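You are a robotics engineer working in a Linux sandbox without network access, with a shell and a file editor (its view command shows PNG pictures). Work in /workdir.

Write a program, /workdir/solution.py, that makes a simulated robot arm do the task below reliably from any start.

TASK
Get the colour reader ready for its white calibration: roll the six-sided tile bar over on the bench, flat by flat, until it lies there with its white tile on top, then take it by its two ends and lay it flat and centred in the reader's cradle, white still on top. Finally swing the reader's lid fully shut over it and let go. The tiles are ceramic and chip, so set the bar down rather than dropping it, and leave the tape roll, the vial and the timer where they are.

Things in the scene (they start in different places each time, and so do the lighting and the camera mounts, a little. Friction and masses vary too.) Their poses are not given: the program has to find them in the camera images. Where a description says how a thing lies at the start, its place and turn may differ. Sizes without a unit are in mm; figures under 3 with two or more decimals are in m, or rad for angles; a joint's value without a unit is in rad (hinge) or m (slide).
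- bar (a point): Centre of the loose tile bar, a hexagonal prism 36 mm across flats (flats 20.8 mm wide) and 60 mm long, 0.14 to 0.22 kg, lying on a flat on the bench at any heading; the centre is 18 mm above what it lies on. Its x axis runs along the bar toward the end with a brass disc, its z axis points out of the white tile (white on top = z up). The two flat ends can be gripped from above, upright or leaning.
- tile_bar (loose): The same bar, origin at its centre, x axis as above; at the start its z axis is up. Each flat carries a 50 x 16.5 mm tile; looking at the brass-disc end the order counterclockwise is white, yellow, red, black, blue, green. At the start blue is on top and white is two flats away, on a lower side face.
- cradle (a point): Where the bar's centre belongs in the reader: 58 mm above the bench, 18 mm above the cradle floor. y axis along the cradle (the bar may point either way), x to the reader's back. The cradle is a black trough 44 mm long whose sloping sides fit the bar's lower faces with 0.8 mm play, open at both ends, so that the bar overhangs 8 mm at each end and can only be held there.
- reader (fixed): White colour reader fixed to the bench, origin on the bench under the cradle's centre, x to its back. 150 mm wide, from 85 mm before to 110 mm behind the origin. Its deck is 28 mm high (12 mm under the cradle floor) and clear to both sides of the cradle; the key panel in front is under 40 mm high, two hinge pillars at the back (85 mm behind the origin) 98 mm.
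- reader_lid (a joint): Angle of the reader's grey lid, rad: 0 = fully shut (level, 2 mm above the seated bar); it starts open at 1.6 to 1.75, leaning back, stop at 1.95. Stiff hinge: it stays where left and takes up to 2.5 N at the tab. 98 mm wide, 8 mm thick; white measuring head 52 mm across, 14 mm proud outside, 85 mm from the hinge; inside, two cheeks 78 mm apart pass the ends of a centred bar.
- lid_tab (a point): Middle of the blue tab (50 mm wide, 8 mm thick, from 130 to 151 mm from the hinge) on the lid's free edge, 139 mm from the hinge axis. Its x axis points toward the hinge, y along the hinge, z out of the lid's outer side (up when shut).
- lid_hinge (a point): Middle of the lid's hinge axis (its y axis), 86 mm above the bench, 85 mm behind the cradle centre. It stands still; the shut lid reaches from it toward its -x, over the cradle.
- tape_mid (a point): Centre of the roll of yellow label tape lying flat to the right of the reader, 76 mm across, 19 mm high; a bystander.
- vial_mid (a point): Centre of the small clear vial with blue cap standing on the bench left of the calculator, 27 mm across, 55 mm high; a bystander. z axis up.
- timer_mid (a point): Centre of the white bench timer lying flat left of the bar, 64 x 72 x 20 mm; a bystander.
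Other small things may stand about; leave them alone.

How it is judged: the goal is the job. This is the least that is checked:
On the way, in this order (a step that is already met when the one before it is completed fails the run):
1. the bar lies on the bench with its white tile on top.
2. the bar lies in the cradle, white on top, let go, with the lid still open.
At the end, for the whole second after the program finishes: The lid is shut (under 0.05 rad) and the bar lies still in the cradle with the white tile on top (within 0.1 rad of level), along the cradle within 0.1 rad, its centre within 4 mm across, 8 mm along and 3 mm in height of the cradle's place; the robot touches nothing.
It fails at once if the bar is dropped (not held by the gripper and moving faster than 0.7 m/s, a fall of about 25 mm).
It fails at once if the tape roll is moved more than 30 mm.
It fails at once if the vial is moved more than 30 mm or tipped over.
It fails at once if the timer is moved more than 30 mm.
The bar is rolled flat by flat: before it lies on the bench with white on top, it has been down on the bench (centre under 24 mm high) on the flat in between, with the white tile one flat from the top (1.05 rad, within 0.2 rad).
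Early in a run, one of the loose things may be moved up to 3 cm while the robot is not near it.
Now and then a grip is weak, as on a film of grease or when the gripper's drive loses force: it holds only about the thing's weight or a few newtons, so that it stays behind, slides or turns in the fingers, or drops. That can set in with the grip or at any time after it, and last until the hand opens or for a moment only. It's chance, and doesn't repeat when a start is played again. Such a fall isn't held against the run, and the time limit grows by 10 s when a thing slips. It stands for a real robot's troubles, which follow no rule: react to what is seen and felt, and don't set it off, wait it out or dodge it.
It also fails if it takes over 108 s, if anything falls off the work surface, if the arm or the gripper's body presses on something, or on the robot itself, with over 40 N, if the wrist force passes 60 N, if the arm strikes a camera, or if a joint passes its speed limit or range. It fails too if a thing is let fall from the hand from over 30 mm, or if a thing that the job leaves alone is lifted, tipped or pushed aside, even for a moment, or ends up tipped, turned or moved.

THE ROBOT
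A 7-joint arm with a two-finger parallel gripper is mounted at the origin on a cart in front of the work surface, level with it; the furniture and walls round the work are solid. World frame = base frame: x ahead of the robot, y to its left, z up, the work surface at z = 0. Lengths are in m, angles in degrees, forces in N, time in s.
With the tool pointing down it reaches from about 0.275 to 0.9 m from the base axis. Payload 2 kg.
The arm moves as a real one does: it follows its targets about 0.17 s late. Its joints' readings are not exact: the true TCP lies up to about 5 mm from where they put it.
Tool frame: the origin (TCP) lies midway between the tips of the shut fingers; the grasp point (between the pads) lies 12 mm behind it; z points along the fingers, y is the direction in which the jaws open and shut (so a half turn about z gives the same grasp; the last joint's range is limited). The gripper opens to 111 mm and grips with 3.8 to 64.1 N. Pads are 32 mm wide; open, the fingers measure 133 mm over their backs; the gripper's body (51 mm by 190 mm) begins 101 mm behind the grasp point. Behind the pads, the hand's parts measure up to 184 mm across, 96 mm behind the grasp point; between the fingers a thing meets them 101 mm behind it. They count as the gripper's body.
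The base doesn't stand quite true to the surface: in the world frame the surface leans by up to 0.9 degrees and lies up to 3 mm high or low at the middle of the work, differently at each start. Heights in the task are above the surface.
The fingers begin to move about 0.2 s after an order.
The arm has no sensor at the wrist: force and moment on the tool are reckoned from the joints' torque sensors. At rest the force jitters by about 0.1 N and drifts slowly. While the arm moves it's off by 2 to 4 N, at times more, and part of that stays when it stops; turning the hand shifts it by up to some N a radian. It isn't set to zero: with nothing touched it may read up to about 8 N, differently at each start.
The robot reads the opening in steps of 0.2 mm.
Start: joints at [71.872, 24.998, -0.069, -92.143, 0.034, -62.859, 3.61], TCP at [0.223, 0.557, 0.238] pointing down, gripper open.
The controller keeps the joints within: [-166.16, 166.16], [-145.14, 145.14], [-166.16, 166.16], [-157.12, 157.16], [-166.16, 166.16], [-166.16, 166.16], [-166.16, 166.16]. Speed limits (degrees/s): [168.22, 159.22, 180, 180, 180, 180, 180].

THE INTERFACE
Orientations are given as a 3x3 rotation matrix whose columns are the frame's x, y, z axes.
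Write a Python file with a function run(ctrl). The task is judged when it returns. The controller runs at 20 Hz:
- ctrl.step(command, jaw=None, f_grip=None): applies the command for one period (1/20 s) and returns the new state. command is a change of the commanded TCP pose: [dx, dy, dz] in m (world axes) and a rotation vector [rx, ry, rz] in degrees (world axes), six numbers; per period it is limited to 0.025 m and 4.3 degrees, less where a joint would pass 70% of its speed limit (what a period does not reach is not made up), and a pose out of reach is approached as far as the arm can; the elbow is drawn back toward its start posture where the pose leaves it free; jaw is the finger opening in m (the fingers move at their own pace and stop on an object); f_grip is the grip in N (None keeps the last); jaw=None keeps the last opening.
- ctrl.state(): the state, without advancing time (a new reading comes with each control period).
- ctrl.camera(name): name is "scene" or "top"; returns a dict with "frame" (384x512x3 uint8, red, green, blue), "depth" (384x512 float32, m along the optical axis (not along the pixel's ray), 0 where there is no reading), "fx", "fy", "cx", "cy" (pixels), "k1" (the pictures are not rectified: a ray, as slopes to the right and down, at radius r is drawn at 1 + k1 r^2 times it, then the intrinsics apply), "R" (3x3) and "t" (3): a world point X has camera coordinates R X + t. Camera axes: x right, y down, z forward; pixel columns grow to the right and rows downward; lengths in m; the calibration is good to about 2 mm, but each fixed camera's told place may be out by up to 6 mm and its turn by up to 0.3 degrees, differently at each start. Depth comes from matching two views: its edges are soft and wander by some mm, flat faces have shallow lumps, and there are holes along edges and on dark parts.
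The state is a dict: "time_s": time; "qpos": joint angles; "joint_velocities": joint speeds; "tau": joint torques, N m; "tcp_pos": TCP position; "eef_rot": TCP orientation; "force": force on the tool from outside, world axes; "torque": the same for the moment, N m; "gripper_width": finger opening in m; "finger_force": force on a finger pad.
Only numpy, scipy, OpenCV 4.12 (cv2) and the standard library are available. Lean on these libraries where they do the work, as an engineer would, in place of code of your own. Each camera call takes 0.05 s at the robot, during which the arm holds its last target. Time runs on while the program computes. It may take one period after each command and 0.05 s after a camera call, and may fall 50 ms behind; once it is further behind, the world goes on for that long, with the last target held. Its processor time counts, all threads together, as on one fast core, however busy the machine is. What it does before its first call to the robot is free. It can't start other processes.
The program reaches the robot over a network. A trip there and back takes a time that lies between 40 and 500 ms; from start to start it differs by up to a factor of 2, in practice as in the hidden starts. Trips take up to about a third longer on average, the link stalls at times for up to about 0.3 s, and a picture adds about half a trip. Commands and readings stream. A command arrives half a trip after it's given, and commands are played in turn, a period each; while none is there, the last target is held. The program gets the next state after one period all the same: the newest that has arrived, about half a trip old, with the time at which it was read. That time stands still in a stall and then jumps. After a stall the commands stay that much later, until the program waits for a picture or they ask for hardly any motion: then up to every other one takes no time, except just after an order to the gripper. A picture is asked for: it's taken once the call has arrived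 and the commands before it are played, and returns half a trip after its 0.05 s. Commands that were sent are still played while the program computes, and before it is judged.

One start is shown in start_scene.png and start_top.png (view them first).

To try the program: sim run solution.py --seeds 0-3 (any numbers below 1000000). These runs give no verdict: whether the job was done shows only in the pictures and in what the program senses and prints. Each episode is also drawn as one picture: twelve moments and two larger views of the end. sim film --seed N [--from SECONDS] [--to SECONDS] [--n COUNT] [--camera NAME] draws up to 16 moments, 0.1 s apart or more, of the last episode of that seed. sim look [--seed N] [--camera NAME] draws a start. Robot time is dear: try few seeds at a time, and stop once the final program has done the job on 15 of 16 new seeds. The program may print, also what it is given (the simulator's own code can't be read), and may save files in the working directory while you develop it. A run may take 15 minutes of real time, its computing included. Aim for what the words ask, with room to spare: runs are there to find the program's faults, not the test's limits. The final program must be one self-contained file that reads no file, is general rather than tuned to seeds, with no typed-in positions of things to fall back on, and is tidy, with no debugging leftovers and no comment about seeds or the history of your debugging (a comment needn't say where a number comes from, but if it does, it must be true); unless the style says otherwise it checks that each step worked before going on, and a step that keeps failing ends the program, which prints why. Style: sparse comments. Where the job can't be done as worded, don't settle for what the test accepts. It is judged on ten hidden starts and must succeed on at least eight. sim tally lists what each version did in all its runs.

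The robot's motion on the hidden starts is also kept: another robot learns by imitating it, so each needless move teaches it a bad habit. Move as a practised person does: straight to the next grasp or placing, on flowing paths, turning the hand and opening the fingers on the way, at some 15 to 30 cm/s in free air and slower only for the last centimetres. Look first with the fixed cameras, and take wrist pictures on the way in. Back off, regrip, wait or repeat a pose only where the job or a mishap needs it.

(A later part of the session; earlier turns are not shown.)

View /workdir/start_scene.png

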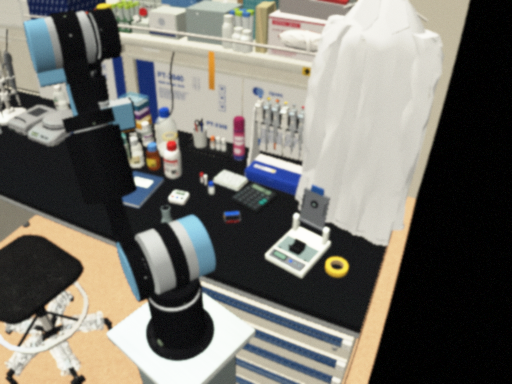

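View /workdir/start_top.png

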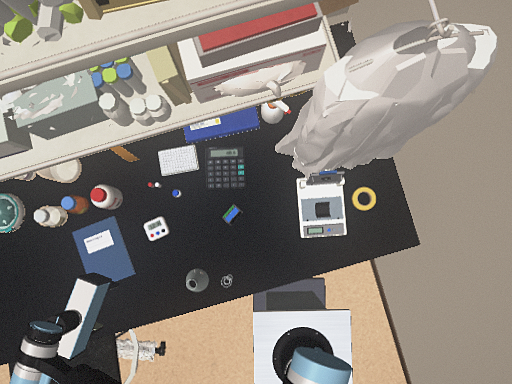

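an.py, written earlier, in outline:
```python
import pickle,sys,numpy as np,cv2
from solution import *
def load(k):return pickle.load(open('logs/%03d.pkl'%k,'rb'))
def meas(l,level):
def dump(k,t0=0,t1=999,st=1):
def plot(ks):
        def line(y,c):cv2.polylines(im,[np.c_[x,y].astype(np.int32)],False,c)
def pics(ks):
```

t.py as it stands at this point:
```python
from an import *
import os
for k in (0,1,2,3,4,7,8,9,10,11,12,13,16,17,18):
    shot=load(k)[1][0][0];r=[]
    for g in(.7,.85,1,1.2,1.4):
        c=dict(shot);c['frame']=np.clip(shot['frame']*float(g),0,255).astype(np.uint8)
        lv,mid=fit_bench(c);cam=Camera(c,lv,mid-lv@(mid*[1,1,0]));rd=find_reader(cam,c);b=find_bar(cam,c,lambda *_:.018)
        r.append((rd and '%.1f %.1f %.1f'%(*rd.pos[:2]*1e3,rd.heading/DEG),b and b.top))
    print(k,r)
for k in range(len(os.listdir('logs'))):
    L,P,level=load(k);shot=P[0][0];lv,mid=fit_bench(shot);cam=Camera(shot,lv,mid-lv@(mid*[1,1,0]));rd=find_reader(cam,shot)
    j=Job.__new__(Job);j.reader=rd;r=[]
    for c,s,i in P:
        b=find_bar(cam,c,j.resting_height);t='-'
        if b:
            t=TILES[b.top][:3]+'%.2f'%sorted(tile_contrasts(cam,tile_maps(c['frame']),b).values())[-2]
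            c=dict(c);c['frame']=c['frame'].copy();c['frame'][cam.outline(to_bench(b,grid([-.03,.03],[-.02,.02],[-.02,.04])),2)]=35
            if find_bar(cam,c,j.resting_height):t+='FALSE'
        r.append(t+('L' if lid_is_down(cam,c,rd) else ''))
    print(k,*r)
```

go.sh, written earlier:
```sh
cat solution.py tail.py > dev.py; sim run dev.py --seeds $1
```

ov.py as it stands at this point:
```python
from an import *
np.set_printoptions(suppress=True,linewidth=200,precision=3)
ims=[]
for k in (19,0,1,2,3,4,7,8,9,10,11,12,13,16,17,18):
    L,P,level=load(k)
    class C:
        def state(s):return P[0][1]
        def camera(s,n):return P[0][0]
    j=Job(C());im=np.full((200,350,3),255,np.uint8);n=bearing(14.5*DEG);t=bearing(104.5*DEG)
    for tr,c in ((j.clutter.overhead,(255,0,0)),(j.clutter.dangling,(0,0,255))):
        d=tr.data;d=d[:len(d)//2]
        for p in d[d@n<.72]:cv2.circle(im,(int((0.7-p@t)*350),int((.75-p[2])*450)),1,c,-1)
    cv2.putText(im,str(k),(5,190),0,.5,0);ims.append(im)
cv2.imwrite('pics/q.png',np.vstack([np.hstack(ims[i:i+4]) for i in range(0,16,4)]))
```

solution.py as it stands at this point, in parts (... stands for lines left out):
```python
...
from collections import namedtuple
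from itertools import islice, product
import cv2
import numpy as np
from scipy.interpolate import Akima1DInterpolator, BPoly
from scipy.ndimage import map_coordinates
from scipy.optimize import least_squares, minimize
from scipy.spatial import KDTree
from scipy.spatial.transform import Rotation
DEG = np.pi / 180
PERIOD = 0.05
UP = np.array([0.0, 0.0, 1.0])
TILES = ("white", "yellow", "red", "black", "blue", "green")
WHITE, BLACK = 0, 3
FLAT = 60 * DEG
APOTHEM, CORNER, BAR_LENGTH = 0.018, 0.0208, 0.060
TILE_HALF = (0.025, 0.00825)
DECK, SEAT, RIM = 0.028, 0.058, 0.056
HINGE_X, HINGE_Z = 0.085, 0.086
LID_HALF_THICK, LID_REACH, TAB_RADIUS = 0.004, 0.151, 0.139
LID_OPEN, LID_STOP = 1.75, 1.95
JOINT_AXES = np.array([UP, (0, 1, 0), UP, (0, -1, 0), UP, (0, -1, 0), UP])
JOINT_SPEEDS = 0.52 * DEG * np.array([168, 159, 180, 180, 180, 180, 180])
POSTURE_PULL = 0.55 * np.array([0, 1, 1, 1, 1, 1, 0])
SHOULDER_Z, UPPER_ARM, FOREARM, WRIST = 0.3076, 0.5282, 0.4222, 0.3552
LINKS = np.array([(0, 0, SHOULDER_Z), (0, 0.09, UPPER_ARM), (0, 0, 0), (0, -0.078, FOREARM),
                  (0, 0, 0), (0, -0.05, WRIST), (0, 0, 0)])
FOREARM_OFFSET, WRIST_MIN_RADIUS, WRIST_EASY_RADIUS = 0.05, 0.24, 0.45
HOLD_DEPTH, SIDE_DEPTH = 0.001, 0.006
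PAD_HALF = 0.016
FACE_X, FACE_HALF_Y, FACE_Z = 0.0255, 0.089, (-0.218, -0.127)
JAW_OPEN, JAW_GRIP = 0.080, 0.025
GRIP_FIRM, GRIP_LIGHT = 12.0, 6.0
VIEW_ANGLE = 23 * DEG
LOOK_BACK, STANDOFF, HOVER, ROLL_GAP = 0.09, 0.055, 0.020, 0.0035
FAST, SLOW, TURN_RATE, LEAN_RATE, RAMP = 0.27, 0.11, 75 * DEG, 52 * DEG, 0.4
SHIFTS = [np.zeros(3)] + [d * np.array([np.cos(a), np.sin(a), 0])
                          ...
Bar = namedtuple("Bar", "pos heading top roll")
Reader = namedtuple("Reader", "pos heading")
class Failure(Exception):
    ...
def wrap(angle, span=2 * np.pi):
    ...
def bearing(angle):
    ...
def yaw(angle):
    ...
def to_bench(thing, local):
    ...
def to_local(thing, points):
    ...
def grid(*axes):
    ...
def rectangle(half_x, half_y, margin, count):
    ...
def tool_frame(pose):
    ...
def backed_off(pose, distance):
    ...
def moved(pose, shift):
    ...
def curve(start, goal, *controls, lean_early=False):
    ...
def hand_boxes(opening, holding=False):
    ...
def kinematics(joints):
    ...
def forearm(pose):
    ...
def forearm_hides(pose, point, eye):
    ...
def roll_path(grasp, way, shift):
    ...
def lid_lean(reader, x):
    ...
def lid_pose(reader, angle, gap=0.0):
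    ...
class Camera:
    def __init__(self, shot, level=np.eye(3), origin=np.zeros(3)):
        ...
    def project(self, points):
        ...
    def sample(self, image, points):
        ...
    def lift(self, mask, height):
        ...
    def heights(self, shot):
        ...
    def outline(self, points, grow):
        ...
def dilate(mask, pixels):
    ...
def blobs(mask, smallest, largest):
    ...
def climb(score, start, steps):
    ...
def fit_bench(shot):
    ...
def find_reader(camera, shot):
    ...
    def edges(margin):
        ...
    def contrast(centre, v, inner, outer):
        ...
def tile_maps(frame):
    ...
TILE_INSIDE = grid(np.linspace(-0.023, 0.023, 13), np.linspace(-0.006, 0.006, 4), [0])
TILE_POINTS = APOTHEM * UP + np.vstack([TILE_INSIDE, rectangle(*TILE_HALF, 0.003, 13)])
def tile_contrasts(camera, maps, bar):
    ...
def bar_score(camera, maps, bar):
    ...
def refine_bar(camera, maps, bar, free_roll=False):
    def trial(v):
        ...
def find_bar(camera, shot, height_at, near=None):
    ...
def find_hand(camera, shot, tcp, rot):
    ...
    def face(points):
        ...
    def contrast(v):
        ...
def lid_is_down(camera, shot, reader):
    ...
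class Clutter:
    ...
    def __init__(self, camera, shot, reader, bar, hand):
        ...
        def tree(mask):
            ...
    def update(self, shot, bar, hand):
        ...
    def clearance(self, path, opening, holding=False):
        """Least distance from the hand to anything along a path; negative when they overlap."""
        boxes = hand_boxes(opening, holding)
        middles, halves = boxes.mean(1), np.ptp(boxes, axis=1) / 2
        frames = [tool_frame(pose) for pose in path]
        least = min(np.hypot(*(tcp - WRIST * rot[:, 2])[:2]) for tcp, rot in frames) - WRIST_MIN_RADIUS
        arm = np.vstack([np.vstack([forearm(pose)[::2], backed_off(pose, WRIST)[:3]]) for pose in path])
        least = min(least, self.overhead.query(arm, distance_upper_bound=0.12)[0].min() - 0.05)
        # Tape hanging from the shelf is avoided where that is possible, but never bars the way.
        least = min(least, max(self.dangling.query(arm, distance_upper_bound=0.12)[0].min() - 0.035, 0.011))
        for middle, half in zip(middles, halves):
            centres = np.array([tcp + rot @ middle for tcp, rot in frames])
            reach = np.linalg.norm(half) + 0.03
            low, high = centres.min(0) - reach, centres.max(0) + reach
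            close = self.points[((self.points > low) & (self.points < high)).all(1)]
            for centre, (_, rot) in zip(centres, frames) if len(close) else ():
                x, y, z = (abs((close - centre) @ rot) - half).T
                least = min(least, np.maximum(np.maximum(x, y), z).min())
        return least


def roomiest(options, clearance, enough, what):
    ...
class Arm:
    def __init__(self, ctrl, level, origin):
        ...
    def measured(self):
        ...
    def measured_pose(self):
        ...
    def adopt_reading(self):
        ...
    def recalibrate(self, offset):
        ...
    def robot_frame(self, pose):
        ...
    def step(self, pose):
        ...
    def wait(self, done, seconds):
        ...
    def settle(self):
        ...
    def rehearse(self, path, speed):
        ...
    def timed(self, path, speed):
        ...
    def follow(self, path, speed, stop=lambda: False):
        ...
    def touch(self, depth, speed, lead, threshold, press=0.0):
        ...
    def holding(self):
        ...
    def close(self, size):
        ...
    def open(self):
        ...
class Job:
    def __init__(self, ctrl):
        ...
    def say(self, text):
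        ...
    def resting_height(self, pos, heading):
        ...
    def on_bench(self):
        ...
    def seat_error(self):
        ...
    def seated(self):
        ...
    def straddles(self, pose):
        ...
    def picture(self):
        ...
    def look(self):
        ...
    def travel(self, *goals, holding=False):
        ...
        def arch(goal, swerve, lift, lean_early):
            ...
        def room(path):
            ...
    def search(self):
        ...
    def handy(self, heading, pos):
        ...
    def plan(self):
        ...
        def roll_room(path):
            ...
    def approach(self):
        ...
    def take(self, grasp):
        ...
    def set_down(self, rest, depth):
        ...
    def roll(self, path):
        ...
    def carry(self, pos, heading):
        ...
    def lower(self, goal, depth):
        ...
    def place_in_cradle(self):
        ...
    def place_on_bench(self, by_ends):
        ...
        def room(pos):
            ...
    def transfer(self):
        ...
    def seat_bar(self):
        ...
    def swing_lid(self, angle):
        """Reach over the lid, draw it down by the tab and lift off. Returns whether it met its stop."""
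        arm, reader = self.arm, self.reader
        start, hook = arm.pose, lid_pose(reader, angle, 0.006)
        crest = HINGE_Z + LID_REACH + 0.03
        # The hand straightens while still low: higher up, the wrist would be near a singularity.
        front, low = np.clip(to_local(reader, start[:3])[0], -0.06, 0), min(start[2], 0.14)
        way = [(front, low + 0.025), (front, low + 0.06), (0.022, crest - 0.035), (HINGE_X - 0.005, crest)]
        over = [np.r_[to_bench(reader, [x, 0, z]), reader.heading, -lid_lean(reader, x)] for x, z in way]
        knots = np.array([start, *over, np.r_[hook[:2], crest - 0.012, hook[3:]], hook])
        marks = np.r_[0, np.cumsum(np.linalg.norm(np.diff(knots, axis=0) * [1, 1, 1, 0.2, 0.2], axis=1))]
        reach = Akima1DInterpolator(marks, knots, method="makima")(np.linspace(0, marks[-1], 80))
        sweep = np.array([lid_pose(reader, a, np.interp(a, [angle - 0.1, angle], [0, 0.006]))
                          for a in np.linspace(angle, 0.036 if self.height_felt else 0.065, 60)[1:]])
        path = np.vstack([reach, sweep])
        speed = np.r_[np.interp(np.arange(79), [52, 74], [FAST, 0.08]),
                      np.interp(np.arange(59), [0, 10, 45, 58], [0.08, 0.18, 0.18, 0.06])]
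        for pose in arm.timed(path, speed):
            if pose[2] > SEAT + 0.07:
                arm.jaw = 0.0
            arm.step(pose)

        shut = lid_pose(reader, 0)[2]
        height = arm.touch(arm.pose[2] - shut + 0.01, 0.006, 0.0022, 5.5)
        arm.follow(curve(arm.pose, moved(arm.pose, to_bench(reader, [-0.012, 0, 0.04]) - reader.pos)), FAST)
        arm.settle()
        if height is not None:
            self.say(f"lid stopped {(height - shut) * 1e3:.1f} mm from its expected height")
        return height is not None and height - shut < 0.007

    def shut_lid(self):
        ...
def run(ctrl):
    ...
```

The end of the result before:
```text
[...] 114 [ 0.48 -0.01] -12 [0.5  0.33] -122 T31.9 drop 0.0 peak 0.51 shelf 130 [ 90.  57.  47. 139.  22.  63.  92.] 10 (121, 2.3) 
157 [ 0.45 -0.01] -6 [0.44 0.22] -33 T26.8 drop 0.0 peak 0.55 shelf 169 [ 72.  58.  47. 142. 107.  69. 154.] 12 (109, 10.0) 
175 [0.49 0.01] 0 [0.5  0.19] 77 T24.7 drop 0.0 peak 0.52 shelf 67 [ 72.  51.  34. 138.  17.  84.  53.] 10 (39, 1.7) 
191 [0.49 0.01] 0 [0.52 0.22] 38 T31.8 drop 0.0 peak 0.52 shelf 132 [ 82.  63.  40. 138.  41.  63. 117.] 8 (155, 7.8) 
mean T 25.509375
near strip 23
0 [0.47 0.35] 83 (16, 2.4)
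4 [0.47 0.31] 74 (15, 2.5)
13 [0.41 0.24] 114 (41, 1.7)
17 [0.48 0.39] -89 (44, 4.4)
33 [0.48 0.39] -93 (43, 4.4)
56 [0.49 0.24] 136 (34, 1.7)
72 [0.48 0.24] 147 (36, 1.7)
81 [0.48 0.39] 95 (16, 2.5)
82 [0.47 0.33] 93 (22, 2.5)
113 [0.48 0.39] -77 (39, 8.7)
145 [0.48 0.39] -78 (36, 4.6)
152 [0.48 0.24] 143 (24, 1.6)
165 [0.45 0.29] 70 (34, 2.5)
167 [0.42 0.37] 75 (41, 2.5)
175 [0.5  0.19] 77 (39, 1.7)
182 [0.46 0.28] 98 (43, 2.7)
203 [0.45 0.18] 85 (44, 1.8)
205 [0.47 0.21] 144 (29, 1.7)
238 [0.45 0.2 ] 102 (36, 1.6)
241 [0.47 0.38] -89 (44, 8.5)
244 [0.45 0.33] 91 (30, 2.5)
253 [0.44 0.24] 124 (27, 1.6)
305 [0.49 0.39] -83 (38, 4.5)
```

```bash
cd /workdir && sh go.sh 206,209 && python3 -c "
from an import *
plot([20,21]);survey(20);survey(21);dump(20,16.5,19.5,2);dump(20,23.5,28,1)"
```

View /workdir/pics/p.png

```text
seed 206: ran (29.07 s, 0.45 s of it while the program computed)
  peaks (forces smoothed over 0.04 s; joint_speed as a share of its limit): {'wrist_N': 28.72, 'joint_speed': 0.5}
  printed:
      8.3 s  rolled from blue to green
     13.6 s  rolled from green to white
     19.6 s  let go in the cradle
     19.9 s  bar seated: -0.8 mm across, 1.0 mm along, 0.01 rad askew
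     27.4 s  lid stopped -1.5 mm from its expected height
     27.4 s  lid shut
    log 21
seed 209: ran (27.19 s, 0.39 s of it while the program computed)
  peaks (forces smoothed over 0.04 s; joint_speed as a share of its limit): {'wrist_N': 21.09, 'joint_speed': 0.48}
  printed:
      7.5 s  rolled from blue to green
     12.2 s  rolled from green to white
     18.2 s  let go in the cradle
     18.5 s  bar seated: -0.4 mm across, -0.0 mm along, 0.00 rad askew
     25.5 s  lid stopped 0.3 mm from its expected height
     25.5 s  lid shut
    log 20
seed 206 drawn, picture: /workdir/pics/film_50_206.png
seed 209 drawn, picture: /workdir/pics/film_50_209.png
2 run
log 20 reader [ 0.49  -0.001] -14 tilt [0.32 0.22]
  t2.9 [36. 30.] [-3.1 -2.8] depth dz -6.3 z0 0.0 res [ 0.4  0.8  0.6  0.  -0.1] q [ 38.  55.   3. -64.  -1. -91.   4.]
  t7.5 [ -9. -30.] [-3. -4.] depth dz -3.1 z0 0.0 res [ 0.8 -0.3  0.4 -0.1 -0. ] q [  85.   54.  -37. -116.    3.   -7.   69.]
  t12.2 [ -9. -30.] [-3.4 -3.2] depth dz -4.2 z0 -1.6 res [ 0.4  0.2  0.3 -0.  -0. ] q [  88.   53.  -37. -118.   -1.   -7.   75.]
  t16.1 [-14. -27.] [-2.4 -2.4] depth dz -0.4 z0 -2.6 res [ 0.2  0.9  0.4  0.  -0.1] q [  34.   31.  -26. -135.   -6.    6.   34.]
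  t18.5 [-14. -27.] [-2.3 -2.9] depth dz -1.1 z0 -2.6 res [ 0.4  0.4  0.3 -0.  -0.1] q [  31.   33.  -22. -135.    7.    9.   21.]
  t25.8 [-14.  -8.] None depth dz nan z0 -1.9 res [ 0.1  0.5  0.   0.  -0. ] q [  20.   17.  -12. -126.    0.  -31.   23.]
log 21 reader [ 0.462 -0.09 ] -5 tilt [-0.39  0.09]
  t2.9 [66. 22.] [-3.3  6.9] depth dz 5.5 z0 0.0 res [-0.   0.4  0.4  0.  -0. ] q [ 45.  44.  -3. -86.  -7. -71. -19.]
  t8.3 [ 51. -30.] [-1.6  2.9] depth dz 3.2 z0 -0.0 res [-0.   0.  -0.1  0.   0. ] q [  -7.   32.   33. -141.    4.   15.  -38.]
  t13.6 [ 50. -30.] [-1.7  2.9] depth dz 2.4 z0 2.2 res [-0.   0.  -0.1  0.   0. ] q [ -10.   32.   35. -143.    4.   16.  -39.]
  t17.5 [ -5. -25.] [ 0.2 -0.4] depth dz 4.8 z0 2.1 res [ 0.4  1.3  0.1  0.1 -0. ] q [ -13.   20.    7. -141.   13.    6.  -16.]
  t19.9 [ -5. -25.] [ 0.1 -0.3] depth dz -2.5 z0 2.1 res [-0.2  0.1 -0.2  0.   0. ] q [ -13.   23.    7. -142.   11.   11.  -13.]
  t27.7 [-5. -8.] None depth dz nan z0 2.0 res [-0.1  0.  -0.3  0.   0. ] q [   2.   14.  -10. -130.    6.  -28.   -8.]
16.56 follow<lower           [490.6  -0.9  68.3 -14.  -26.6] z77.9 [ 1.6 -1.1 -5.3] w60.1 f12.0
16.66 follow<lower           [490.5  -0.9  64.8 -14.  -26.6] z77.1 [ 1.1 -1.1 -4.6] w60.1 f12.0
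16.76 follow<lower           [490.5  -0.9  63.3 -14.  -26.6] z74.6 [ 0.9 -1.7 -4.2] w60.1 f12.0
16.86 follow<lower           [490.5  -0.9  63.  -14.  -26.6] z69.9 [ 1.2 -1.5 -4. ] w60.1 f12.0
16.96 touch<set_down         [490.5  -0.9  62.6 -14.  -26.6] z65.7 [ 1.4 -0.9 -3.8] w60.1 f12.0
17.06 touch<set_down         [490.5  -0.9  61.4 -14.  -26.6] z63.7 [ 1.4 -0.7 -3.5] w60.1 f6.0
17.16 touch<set_down         [490.5  -0.9  60.2 -14.  -26.6] z63.0 [ 1.7 -0.7 -3.1] w60.1 f6.0
17.26 touch<set_down         [490.5  -0.9  59.  -14.  -26.6] z62.5 [ 1.9 -1.  -3.2] w60.1 f6.0
17.36 touch<set_down         [490.5  -0.9  57.8 -14.  -26.6] z61.9 [ 2.1 -0.8 -3.5] w60.1 f6.0
17.46 touch<set_down         [490.5  -0.9  56.6 -14.  -26.6] z61.0 [ 1.6 -1.  -3.6] w60.1 f6.0
17.56 touch<set_down         [490.5  -0.9  55.4 -14.  -26.6] z59.7 [ 1.2 -0.8 -3.4] w60.1 f6.0
17.66 touch<set_down         [490.5  -0.9  54.2 -14.  -26.6] z58.3 [ 0.9 -0.8 -3.8] w60.1 f6.0
17.76 touch<set_down         [490.5  -0.9  53.  -14.  -26.6] z57.3 [-2.6 -0.8  6.7] w60.1 f6.0
17.86 wait<open              [490.5  -0.9  56.3 -14.  -26.6] z56.5 [-3.6  0.2  7.3] w60.1 f6.0
17.96 wait<open              [490.5  -0.9  56.3 -14.  -26.6] z55.6 [-3.1 -0.8  7.7] w60.1 f6.0
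18.06 wait<open              [490.5  -0.9  56.3 -14.  -26.6] z55.3 [-1.  -0.7  1.3] w60.1 f6.0
18.16 wait<open              [490.5  -0.9  56.3 -14.  -26.6] z55.4 [-0.2 -2.2 -3.8] w60.1 f6.0
18.62 swing_lid<shut_lid     [490.6  -1.3  57.  -14.  -26.5] z57.3 [-0.3 -1.6 -2.7] w80.1 f0.0
18.72 swing_lid<shut_lid     [490.6  -1.3  57.1 -14.  -25.7] z57.3 [-0.2 -1.5 -2.6] w80.1 f0.0
18.82 swing_lid<shut_lid     [490.6  -1.3  57.8 -14.  -23.1] z57.2 [-0.3 -1.5 -2.5] w80.1 f0.0
18.92 swing_lid<shut_lid     [490.5  -1.2  60.2 -14.  -18.7] z56.9 [-0.1 -1.2 -2.4] w80.1 f0.0
19.02 swing_lid<shut_lid     [490.5  -1.2  65.4 -14.  -13.6] z56.2 [-0.2 -1.3 -3.3] w80.1 f0.0
19.12 swing_lid<shut_lid     [490.4  -1.1  76.4 -14.   -8.6] z55.9 [ 0.3 -0.8 -3.9] w80.1 f0.0
19.22 swing_lid<shut_lid     [490.3  -1.1 103.1 -14.   -7.9] z58.1 [ 0.4 -0.8 -3.1] w80.1 f0.0
19.32 swing_lid<shut_lid     [490.7  -1.2 130.1 -14.   -8.1] z64.0 [ 0.3 -1.3 -3.8] w80.1 f0.0
19.42 swing_lid<shut_lid     [493.2  -1.8 157.  -14.   -8.4] z77.1 [ 3.  -0.7 -4.5] w80.1 f0.0
23.51 touch<swing_lid        [442.3  10.9  96.6 -14.   -8. ] z98.4 [ 0.4 -0.9 -2.3] w0.5 f0.2
23.57 touch<swing_lid        [442.3  10.9  96.3 -14.   -8. ] z98.0 [ 0.7 -0.7 -2.3] w0.5 f0.2
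23.62 touch<swing_lid        [442.3  10.9  96.  -14.   -8. ] z97.8 [ 0.9 -0.6 -2.5] w0.5 f0.2
23.66 touch<swing_lid        [442.3  10.9  95.7 -14.   -8. ] z97.6 [ 0.8 -0.7 -2.3] w0.5 f0.2
23.72 touch<swing_lid        [442.3  10.9  95.4 -14.   -8. ] z97.4 [ 0.7 -0.6 -2.1] w0.5 f0.2
23.77 touch<swing_lid        [442.3  10.9  95.2 -14.   -8. ] z97.2 [ 0.9 -0.3 -2. ] w0.5 f0.2
23.82 touch<swing_lid        [442.3  10.9  95.  -14.   -8. ] z96.9 [ 0.9 -0.3 -2.3] w0.5 f0.2
23.87 touch<swing_lid        [442.3  10.9  94.7 -14.   -8. ] z96.7 [ 1.  -0.6 -2.1] w0.5 f0.2
23.92 touch<swing_lid        [442.3  10.9  94.5 -14.   -8. ] z96.4 [ 1.1 -0.4 -2. ] w0.5 f0.2
23.97 touch<swing_lid        [442.3  10.9  94.2 -14.   -8. ] z96.1 [ 1.3 -0.4 -2.4] w0.5 f0.2
24.02 touch<swing_lid        [442.3  10.9  93.9 -14.   -8. ] z95.8 [ 1.1 -0.7 -2.1] w0.5 f0.2
24.07 touch<swing_lid        [442.3  10.9  93.6 -14.   -8. ] z95.6 [ 1.  -0.6 -2.1] w0.5 f0.2
24.12 touch<swing_lid        [442.3  10.9  93.4 -14.   -8. ] z95.3 [ 1.  -0.7 -2.1] w0.5 f0.2
24.16 touch<swing_lid        [442.3  10.9  93.1 -14.   -8. ] z95.1 [ 1.  -0.6 -2.1] w0.5 f0.2
24.22 touch<swing_lid        [442.3  10.9  92.9 -14.   -8. ] z94.8 [ 1.2 -0.8 -2. ] w0.5 f0.2
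24.26 touch<swing_lid        [442.3  10.9  92.6 -14.   -8. ] z94.6 [ 1.2 -1.  -2.1] w0.5 f0.2
24.32 touch<swing_lid        [442.3  10.9  92.4 -14.   -8. ] z94.3 [ 1. -1. -2.] w0.5 f0.2
24.37 touch<swing_lid        [442.3  10.9  92.1 -14.   -8. ] z94.0 [ 1.  -0.9 -1.8] w0.5 f0.2
24.42 touch<swing_lid        [442.3  10.9  91.8 -14.   -8. ] z93.8 [ 1.1 -1.2 -1.3] w0.5 f0.4
24.47 touch<swing_lid        [442.3  10.9  91.6 -14.   -8. ] z93.6 [-0.1 -0.5  3.5] w0.5 f2.8
24.52 touch<swing_lid        [442.3  10.9  93.6 -14.   -8. ] z93.4 [-0.9  0.2  7.7] w0.5 f4.9
24.57 follow<swing_lid       [442.3  10.9  93.8 -14.   -8. ] z93.4 [-1.7  0.3 11.2] w0.5 f6.6
24.62 follow<swing_lid       [442.   11.   94.6 -14.   -8. ] z93.3 [-2.5  0.5 14.6] w0.5 f8.3
24.67 follow<swing_lid       [441.4  11.1  96.8 -14.   -8. ] z93.2 [-3.4  0.9 18.2] w0.5 f10.3
24.72 follow<swing_lid       [440.2  11.4 100.8 -14.   -8. ] z93.2 [-3.1  1.2 18.7] w0.5 f10.5
24.77 follow<swing_lid       [438.5  11.8 106.6 -14.   -8. ] z93.2 [-2.6  1.3 17. ] w0.5 f9.6
24.82 follow<swing_lid       [436.5  12.3 113.6 -14.   -8. ] z93.3 [-1.4  1.1 13.1] w0.5 f7.7
24.87 follow<swing_lid       [434.5  12.8 120.5 -14.   -8. ] z93.6 [ 1.6 -0.6  2.3] w0.5 f2.3
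24.92 follow<swing_lid       [432.8  13.3 126.3 -14.   -8. ] z94.3 [ 2.  -1.7 -2.9] w0.5 f0.0
24.97 follow<swing_lid       [431.6  13.6 130.3 -14.   -8. ] z95.8 [ 1.1 -1.7 -3.4] w0.5 f0.0
25.02 follow<swing_lid       [431.   13.7 132.5 -14.   -8. ] z99.1 [ 0.9 -1.7 -4.3] w0.5 f0.0
25.07 follow<swing_lid       [430.7  13.8 133.4 -14.   -8. ] z104.1 [ 0.3 -2.4 -4.1] w0.5 f0.0
25.12 follow<swing_lid       [430.7  13.8 133.6 -14.   -8. ] z110.4 [ 1.4 -1.4 -3.4] w0.5 f0.0
25.17 settle<swing_lid       [430.7  13.8 133.6 -14.   -8. ] z117.2 [ 0.5 -2.  -3.3] w0.5 f0.0
25.22 settle<swing_lid       [430.7  13.8 133.6 -14.   -8. ] z123.6 [ 0.6 -1.9 -3.2] w0.5 f0.0
25.27 settle<swing_lid       [430.7  13.8 133.6 -14.   -8. ] z128.6 [ 0.5 -1.1 -3.5] w0.5 f0.0
25.32 settle<swing_lid       [430.7  13.8 133.6 -14.   -8. ] z131.8 [-0.5 -1.4 -3.2] w0.5 f0.0
25.37 settle<swing_lid       [430.7  13.8 133.6 -14.   -8. ] z133.5 [ 0.4 -1.7 -3.5] w0.5 f0.0
25.42 settle<swing_lid       [430.7  13.8 133.6 -14.   -8. ] z133.9 [ 0.9 -2.  -3.5] w0.5 f0.0
25.47 settle<swing_lid       [430.7  13.8 133.6 -14.   -8. ] z133.8 [ 1.1 -2.3 -3.8] w0.5 f0.0
25.52 settle<swing_lid       [430.7  13.8 133.6 -14.   -8. ] z133.7 [ 1.1 -2.2 -4. ] w0.5 f0.0
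```

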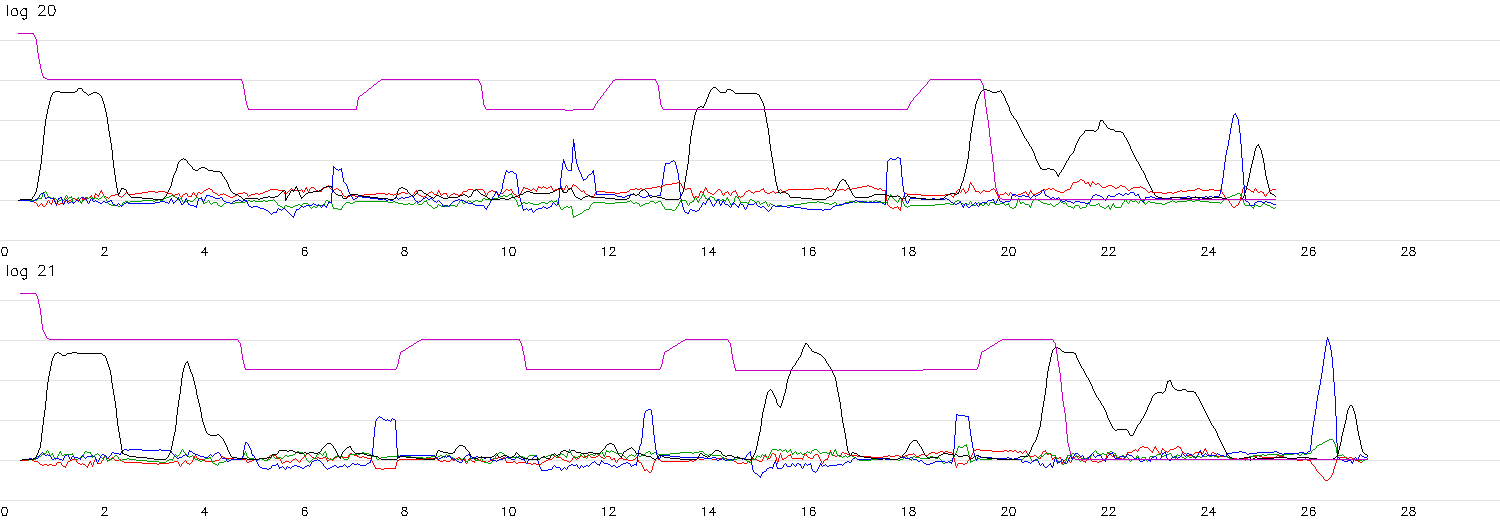

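```bash
cd /workdir && python3 - <<'E'
s=open('solution.py').read()
s=s.replace("arm.pose[2] - shut + 0.01, 0.006","arm.pose[2] - shut + 0.015, 0.006")
s=s.replace("# Tape hanging from the shelf is avoided where that is possible, but never bars the way.","# Tape dangling from the shelf counts against a path, but never bars it.")
open('solution.py','w').write(s)
import ast,re
t=ast.parse(s);names=set()
for n in ast.walk(t):
    if isinstance(n,(ast.FunctionDef,ast.ClassDef)):names.add(n.name)
    elif isinstance(n,ast.Name):names.add(n.id)
    elif isinstance(n,ast.alias):names.add(n.asname or n.name)
    elif isinstance(n,ast.Attribute) and isinstance(n.ctx,ast.Store):names.add(n.attr)
print([n for n in names if len(re.findall(r'\b%s\b'%n,s))<2 and n not in dir(__builtins__)])
E
awk 'length>120' solution.py; grep -n -i "seed\|debug\|open(\|pickle" solution.py; python3 t.py | tail -24; sim run solution.py --seeds 300-305
```

```text
['run']
597:    def open(self):
772:        arm.open()
859:                self.arm.open()
17 [('427.7 -51.0 10.6', 4), ('427.7 -51.0 10.6', 4), ('427.7 -51.0 10.6', 4), ('427.8 -51.0 10.6', 4), ('427.7 -51.0 10.6', 4)]
18 [('493.9 9.9 0.2', 4), ('493.9 9.9 0.2', 4), ('493.9 9.8 0.2', 4), ('494.0 9.2 0.2', 4), ('493.9 9.8 0.2', 4)]
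0 blu0.70 blu0.70 gre0.80 whi0.70 whi0.75 whi0.76 -L
1 blu0.68 blu0.65 gre0.67
2 blu0.79 blu0.62 gre0.73 whi0.78 whi0.72 whi0.73 -L
3 blu0.74 blu0.74 gre0.77 whi0.73 whi0.72 whi0.73 -L
4 blu0.75 blu0.74 gre0.78 whi0.76 whi0.73 whi0.72
5 blu0.75 blu0.74 gre0.79 whi0.75 whi0.73 whi0.71 -L
6 blu0.68 blu0.65 gre0.65 whi0.69 whi0.78 whi0.76 -L
7 blu0.74 blu0.73 gre0.73 whi0.66 whi0.72 whi0.69 -L
8 blu0.70 blu0.70 gre0.83 whi0.76 whi0.76 whi0.79 -L
9 blu0.76 blu0.80 gre0.67 whi0.72 whi0.69 whi0.73 -L
10 blu0.70 blu0.71 gre0.81 whi0.76 - whi0.79 whi0.79 whi0.71 whi0.75 -L
11 blu0.71 blu0.69 bla0.72 red0.67 yel0.76 whi0.81 whi0.70 whi0.78 -L
12 blu0.63 blu0.62 gre0.79 whi0.72 whi0.67 whi0.70 whi0.67 whi0.57 whi0.63 -L
13 blu0.65 blu0.65 gre0.80 whi0.76 whi0.71 whi0.71 whi0.71 whi0.71 whi0.68 -L
14 blu0.65 blu0.65 gre0.78 whi0.76 whi0.74 whi0.72 whi0.72 whi0.74 whi0.69 -L
15 blu0.65 blu0.65 gre0.78 whi0.76 whi0.76 whi0.73 - whi0.73 whi0.75 whi0.76 whi0.69 whi0.69 -L
16 blu0.71 blu0.55 - blu0.73 gre0.75 whi0.69
17 blu0.76 - blu0.74 gre0.77 whi0.75 whi0.75 whi0.76 -L
18 blu0.77 blu0.79 - blu0.79 gre0.75 whi0.76 whi0.71 whi0.75 -L
19 blu0.72 blu0.73
20 blu0.72 blu0.72 gre0.76 whi0.66 whi0.66 whi0.64 -L
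21 blu0.68 blu0.66 gre0.81 whi0.78 whi0.60 whi0.57 -L
seed 300: ran (27.03 s, 0.43 s of it while the program computed)
  peaks (forces smoothed over 0.04 s; joint_speed as a share of its limit): {'wrist_N': 20.93, 'joint_speed': 0.47}
  printed:
      8.1 s  rolled from blue to green
     12.5 s  rolled from green to white
     18.1 s  let go in the cradle
     18.4 s  bar seated: 0.3 mm across, -0.4 mm along, 0.00 rad askew
     25.5 s  lid stopped -1.4 mm from its expected height
     25.5 s  lid shut
seed 301: ran (28.96 s, 0.54 s of it while the program computed)
  peaks (forces smoothed over 0.04 s; joint_speed as a share of its limit): {'wrist_N': 12.0, 'joint_speed': 0.47}
  printed:
      7.7 s  rolled from blue to green
     13.2 s  rolled from green to white
     19.6 s  let go in the cradle
     19.9 s  bar seated: -0.1 mm across, 0.4 mm along, 0.01 rad askew
     27.2 s  lid stopped 0.9 mm from its expected height
     27.2 s  lid shut
seed 302: ran (33.67 s, 0.58 s of it while the program computed)
  peaks (forces smoothed over 0.04 s; joint_speed as a share of its limit): {'wrist_N': 18.27, 'joint_speed': 0.52}
  printed:
      8.6 s  rolled from blue to green
     13.6 s  rolled from green to white
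     15.2 s  the bar slipped out
     23.9 s  let go in the cradle
     24.2 s  bar seated: 0.2 mm across, -1.9 mm along, -0.00 rad askew
     32.1 s  lid stopped -2.8 mm from its expected height
     32.1 s  lid shut
seed 303: ran (29.25 s, 0.36 s of it while the program computed)
  peaks (forces smoothed over 0.04 s; joint_speed as a share of its limit): {'wrist_N': 24.82, 'joint_speed': 0.51}
  printed:
      8.2 s  rolled from blue to green
     13.6 s  rolled from green to white
     19.4 s  let go in the cradle
     19.7 s  bar seated: -0.7 mm across, -0.3 mm along, -0.00 rad askew
     27.5 s  lid stopped -2.0 mm from its expected height
     27.5 s  lid shut
seed 304: ran (29.29 s, 0.42 s of it while the program computed)
  peaks (forces smoothed over 0.04 s; joint_speed as a share of its limit): {'wrist_N': 24.25, 'joint_speed': 0.51}
  printed:
      8.0 s  rolled from blue to green
     13.4 s  rolled from green to white
     19.6 s  let go in the cradle
     20.0 s  bar seated: -0.1 mm across, 0.5 mm along, 0.00 rad askew
     27.6 s  lid stopped -1.1 mm from its expected height
     27.6 s  lid shut
seed 305: ran (33.53 s, 0.54 s of it while the program computed)
  peaks (forces smoothed over 0.04 s; joint_speed as a share of its limit): {'wrist_N': 28.59, 'joint_speed': 0.49}
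  printed:
     11.4 s  rolled from blue to green
     17.0 s  rolled from green to white
     24.0 s  let go in the cradle
     24.3 s  bar seated: -0.4 mm across, 0.5 mm along, -0.00 rad askew
     31.8 s  lid stopped -3.0 mm from its expected height
     31.8 s  lid shut
seed 300 drawn, picture: /workdir/pics/film_56_300.png
seed 301 drawn, picture: /workdir/pics/film_56_301.png
seed 302 drawn, picture: /workdir/pics/film_56_302.png
seed 303 drawn, picture: /workdir/pics/film_56_303.png
seed 304 drawn, picture: /workdir/pics/film_56_304.png
seed 305 drawn, picture: /workdir/pics/film_56_305.png
6 run
```

View /workdir/pics/film_56_302.png

```bash
cd /workdir && sim run solution.py --seeds 306-310
```

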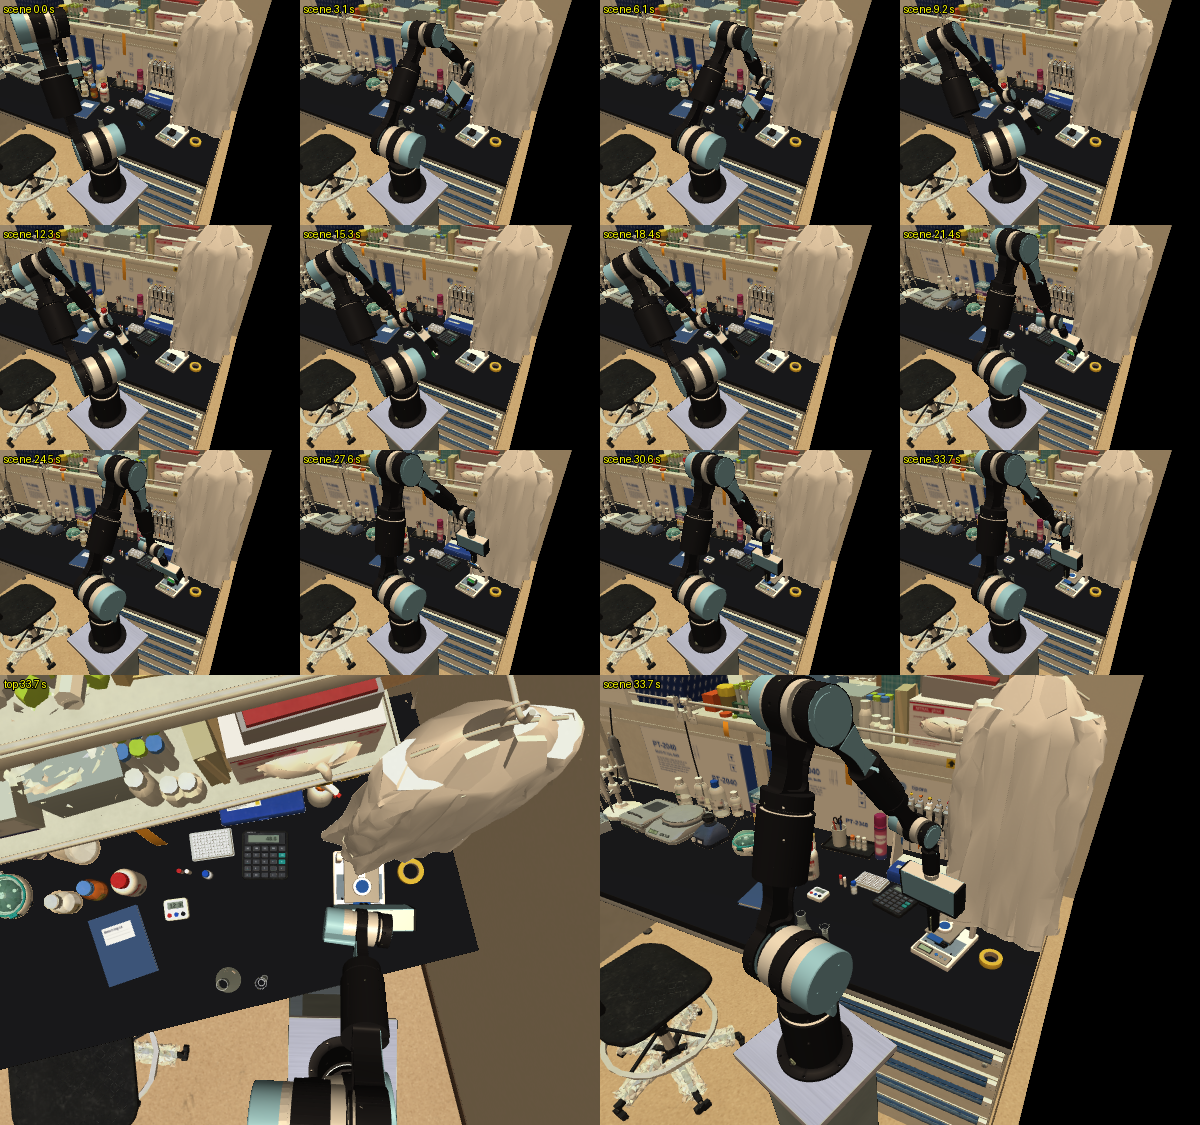

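```text
seed 306: ran (27.74 s, 0.46 s of it while the program computed)
  peaks (forces smoothed over 0.04 s; joint_speed as a share of its limit): {'wrist_N': 26.33, 'joint_speed': 0.51}
  printed:
      7.3 s  rolled from blue to green
     12.4 s  rolled from green to white
     18.8 s  let go in the cradle
     19.0 s  bar seated: -0.3 mm across, -0.4 mm along, 0.01 rad askew
     26.1 s  lid stopped 0.3 mm from its expected height
     26.1 s  lid shut
seed 307: ran (27.39 s, 0.51 s of it while the program computed)
  peaks (forces smoothed over 0.04 s; joint_speed as a share of its limit): {'wrist_N': 18.95, 'joint_speed': 0.5}
  printed:
      7.8 s  rolled from blue to green
     12.9 s  rolled from green to white
     18.1 s  let go in the cradle
     18.3 s  bar seated: 0.2 mm across, 0.6 mm along, 0.01 rad askew
     25.8 s  lid stopped -1.5 mm from its expected height
     25.8 s  lid shut
seed 308: ran (28.99 s, 0.41 s of it while the program computed)
  peaks (forces smoothed over 0.04 s; joint_speed as a share of its limit): {'wrist_N': 22.21, 'joint_speed': 0.51}
  printed:
      8.5 s  rolled from blue to green
     13.7 s  rolled from green to white
     19.6 s  let go in the cradle
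     19.9 s  bar seated: -0.1 mm across, 1.0 mm along, 0.00 rad askew
     27.3 s  lid stopped -2.4 mm from its expected height
     27.3 s  lid shut
seed 309: ran (30.42 s, 0.53 s of it while the program computed)
  peaks (forces smoothed over 0.04 s; joint_speed as a share of its limit): {'wrist_N': 23.33, 'joint_speed': 0.51}
  printed:
     10.2 s  rolled from blue to green
     16.2 s  rolled from green to white
     22.1 s  let go in the cradle
     22.3 s  bar seated: 0.9 mm across, -1.0 mm along, 0.00 rad askew
     28.8 s  lid stopped 1.0 mm from its expected height
     28.8 s  lid shut
seed 310: ran (27.17 s, 0.83 s of it while the program computed)
  peaks (forces smoothed over 0.04 s; joint_speed as a share of its limit): {'wrist_N': 24.25, 'joint_speed': 0.47}
  printed:
      8.1 s  rolled from blue to green
     13.1 s  rolled from green to white
     18.4 s  let go in the cradle
     18.6 s  bar seated: 0.5 mm across, -0.3 mm along, -0.01 rad askew
     25.6 s  lid stopped -1.5 mm from its expected height
     25.6 s  lid shut
seed 306 drawn, picture: /workdir/pics/film_61_306.png
seed 307 drawn, picture: /workdir/pics/film_61_307.png
seed 308 drawn, picture: /workdir/pics/film_61_308.png
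seed 309 drawn, picture: /workdir/pics/film_61_309.png
seed 310 drawn, picture: /workdir/pics/film_61_310.png
5 run
```

```bash
cd /workdir && sim run solution.py --seeds 311-315; sim tally | tail -5
```

```text
seed 311: ran (30.25 s, 0.46 s of it while the program computed)
  peaks (forces smoothed over 0.04 s; joint_speed as a share of its limit): {'wrist_N': 21.26, 'joint_speed': 0.51}
  printed:
      7.8 s  rolled from blue to green
     13.3 s  rolled from green to white
     19.8 s  let go in the cradle
     20.2 s  bar seated: 0.0 mm across, 1.8 mm along, 0.00 rad askew
     28.5 s  lid stopped -1.2 mm from its expected height
     28.5 s  lid shut
seed 312: ran (27.25 s, 0.45 s of it while the program computed)
  peaks (forces smoothed over 0.04 s; joint_speed as a share of its limit): {'wrist_N': 22.97, 'joint_speed': 0.49}
  printed:
      8.0 s  rolled from blue to green
     13.0 s  rolled from green to white
     18.6 s  let go in the cradle
     18.8 s  bar seated: -0.5 mm across, 1.6 mm along, -0.00 rad askew
     25.7 s  lid stopped -0.3 mm from its expected height
     25.7 s  lid shut
seed 313: ran (29.33 s, 0.46 s of it while the program computed)
  peaks (forces smoothed over 0.04 s; joint_speed as a share of its limit): {'wrist_N': 15.7, 'joint_speed': 0.47}
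  printed:
      8.2 s  rolled from blue to green
     13.3 s  rolled from green to white
     19.2 s  let go in the cradle
     19.4 s  bar seated: -0.1 mm across, 0.2 mm along, -0.00 rad askew
     27.7 s  lid stopped -5.2 mm from its expected height
     27.7 s  lid shut
seed 314: ran (31.02 s, 0.49 s of it while the program computed)
  peaks (forces smoothed over 0.04 s; joint_speed as a share of its limit): {'wrist_N': 26.59, 'joint_speed': 0.5}
  printed:
     10.1 s  rolled from blue to green
     16.4 s  rolled from green to white
     21.9 s  let go in the cradle
     22.2 s  bar seated: 0.6 mm across, -1.2 mm along, 0.02 rad askew
     29.4 s  lid stopped -1.2 mm from its expected height
     29.4 s  lid shut
seed 315: ran (27.35 s, 0.39 s of it while the program computed)
  peaks (forces smoothed over 0.04 s; joint_speed as a share of its limit): {'wrist_N': 19.85, 'joint_speed': 0.48}
  printed:
      8.0 s  rolled from blue to green
     13.0 s  rolled from green to white
     18.6 s  let go in the cradle
     18.8 s  bar seated: 0.6 mm across, -0.2 mm along, 0.00 rad askew
     25.8 s  lid stopped -0.7 mm from its expected height
     25.8 s  lid shut
seed 311 drawn, picture: /workdir/pics/film_66_311.png
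seed 312 drawn, picture: /workdir/pics/film_66_312.png
seed 313 drawn, picture: /workdir/pics/film_66_313.png
seed 314 drawn, picture: /workdir/pics/film_66_314.png
seed 315 drawn, picture: /workdir/pics/film_66_315.png
5 run
version 13, dev.py: 3 runs, on seeds 102-103,105; peak wrist force 24 N, highest fall 0 mm, largest shift of a thing to be left alone 0 mm
version 14, solution.py: 10 runs, on seeds 200-209; peak wrist force 30 N, highest fall 0 mm, largest shift of a thing to be left alone 0 mm
version 15, dev.py: 1 runs, on seeds 209; peak wrist force 1 N, highest fall 0 mm, largest shift of a thing to be left alone 0 mm
version 16, dev.py: 2 runs, on seeds 206,209; peak wrist force 29 N, highest fall 0 mm, largest shift of a thing to be left alone 0 mm
version 17, solution.py as it stands: 16 runs, on seeds 300-315; peak wrist force 29 N, highest fall 0 mm, largest shift of a thing to be left alone 0 mm
```

```bash
cd /workdir && python3 -c "
import cv2,glob,numpy as np
ims=[]
for s in range(300,316):
    a=cv2.imread(glob.glob('pics/film_*_%d.png'%s)[0]);c=cv2.resize(a[880:1010,870:1030],None,fx=2.2,fy=2.2,interpolation=cv2.INTER_CUBIC);cv2.putText(c,str(s),(4,18),0,.6,(0,255,255),2);ims.append(c)
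cv2.imwrite('pics/q.png',np.vstack([np.hstack(ims[i:i+4]) for i in range(0,16,4)]))"
```

View /workdir/pics/q.png

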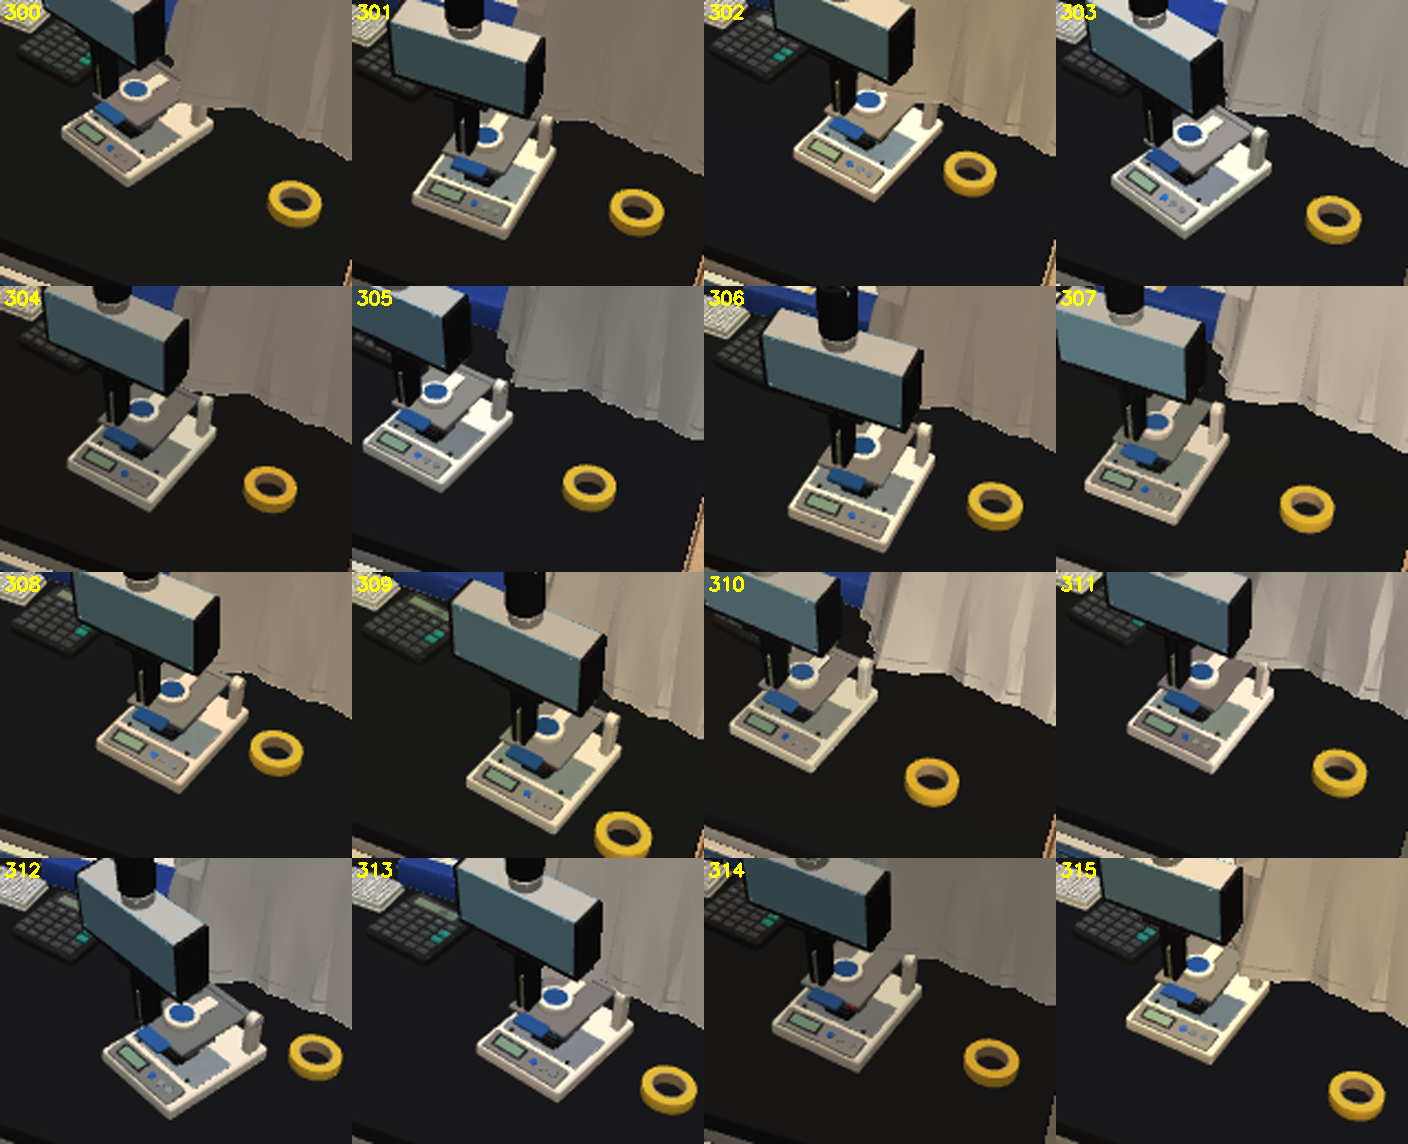

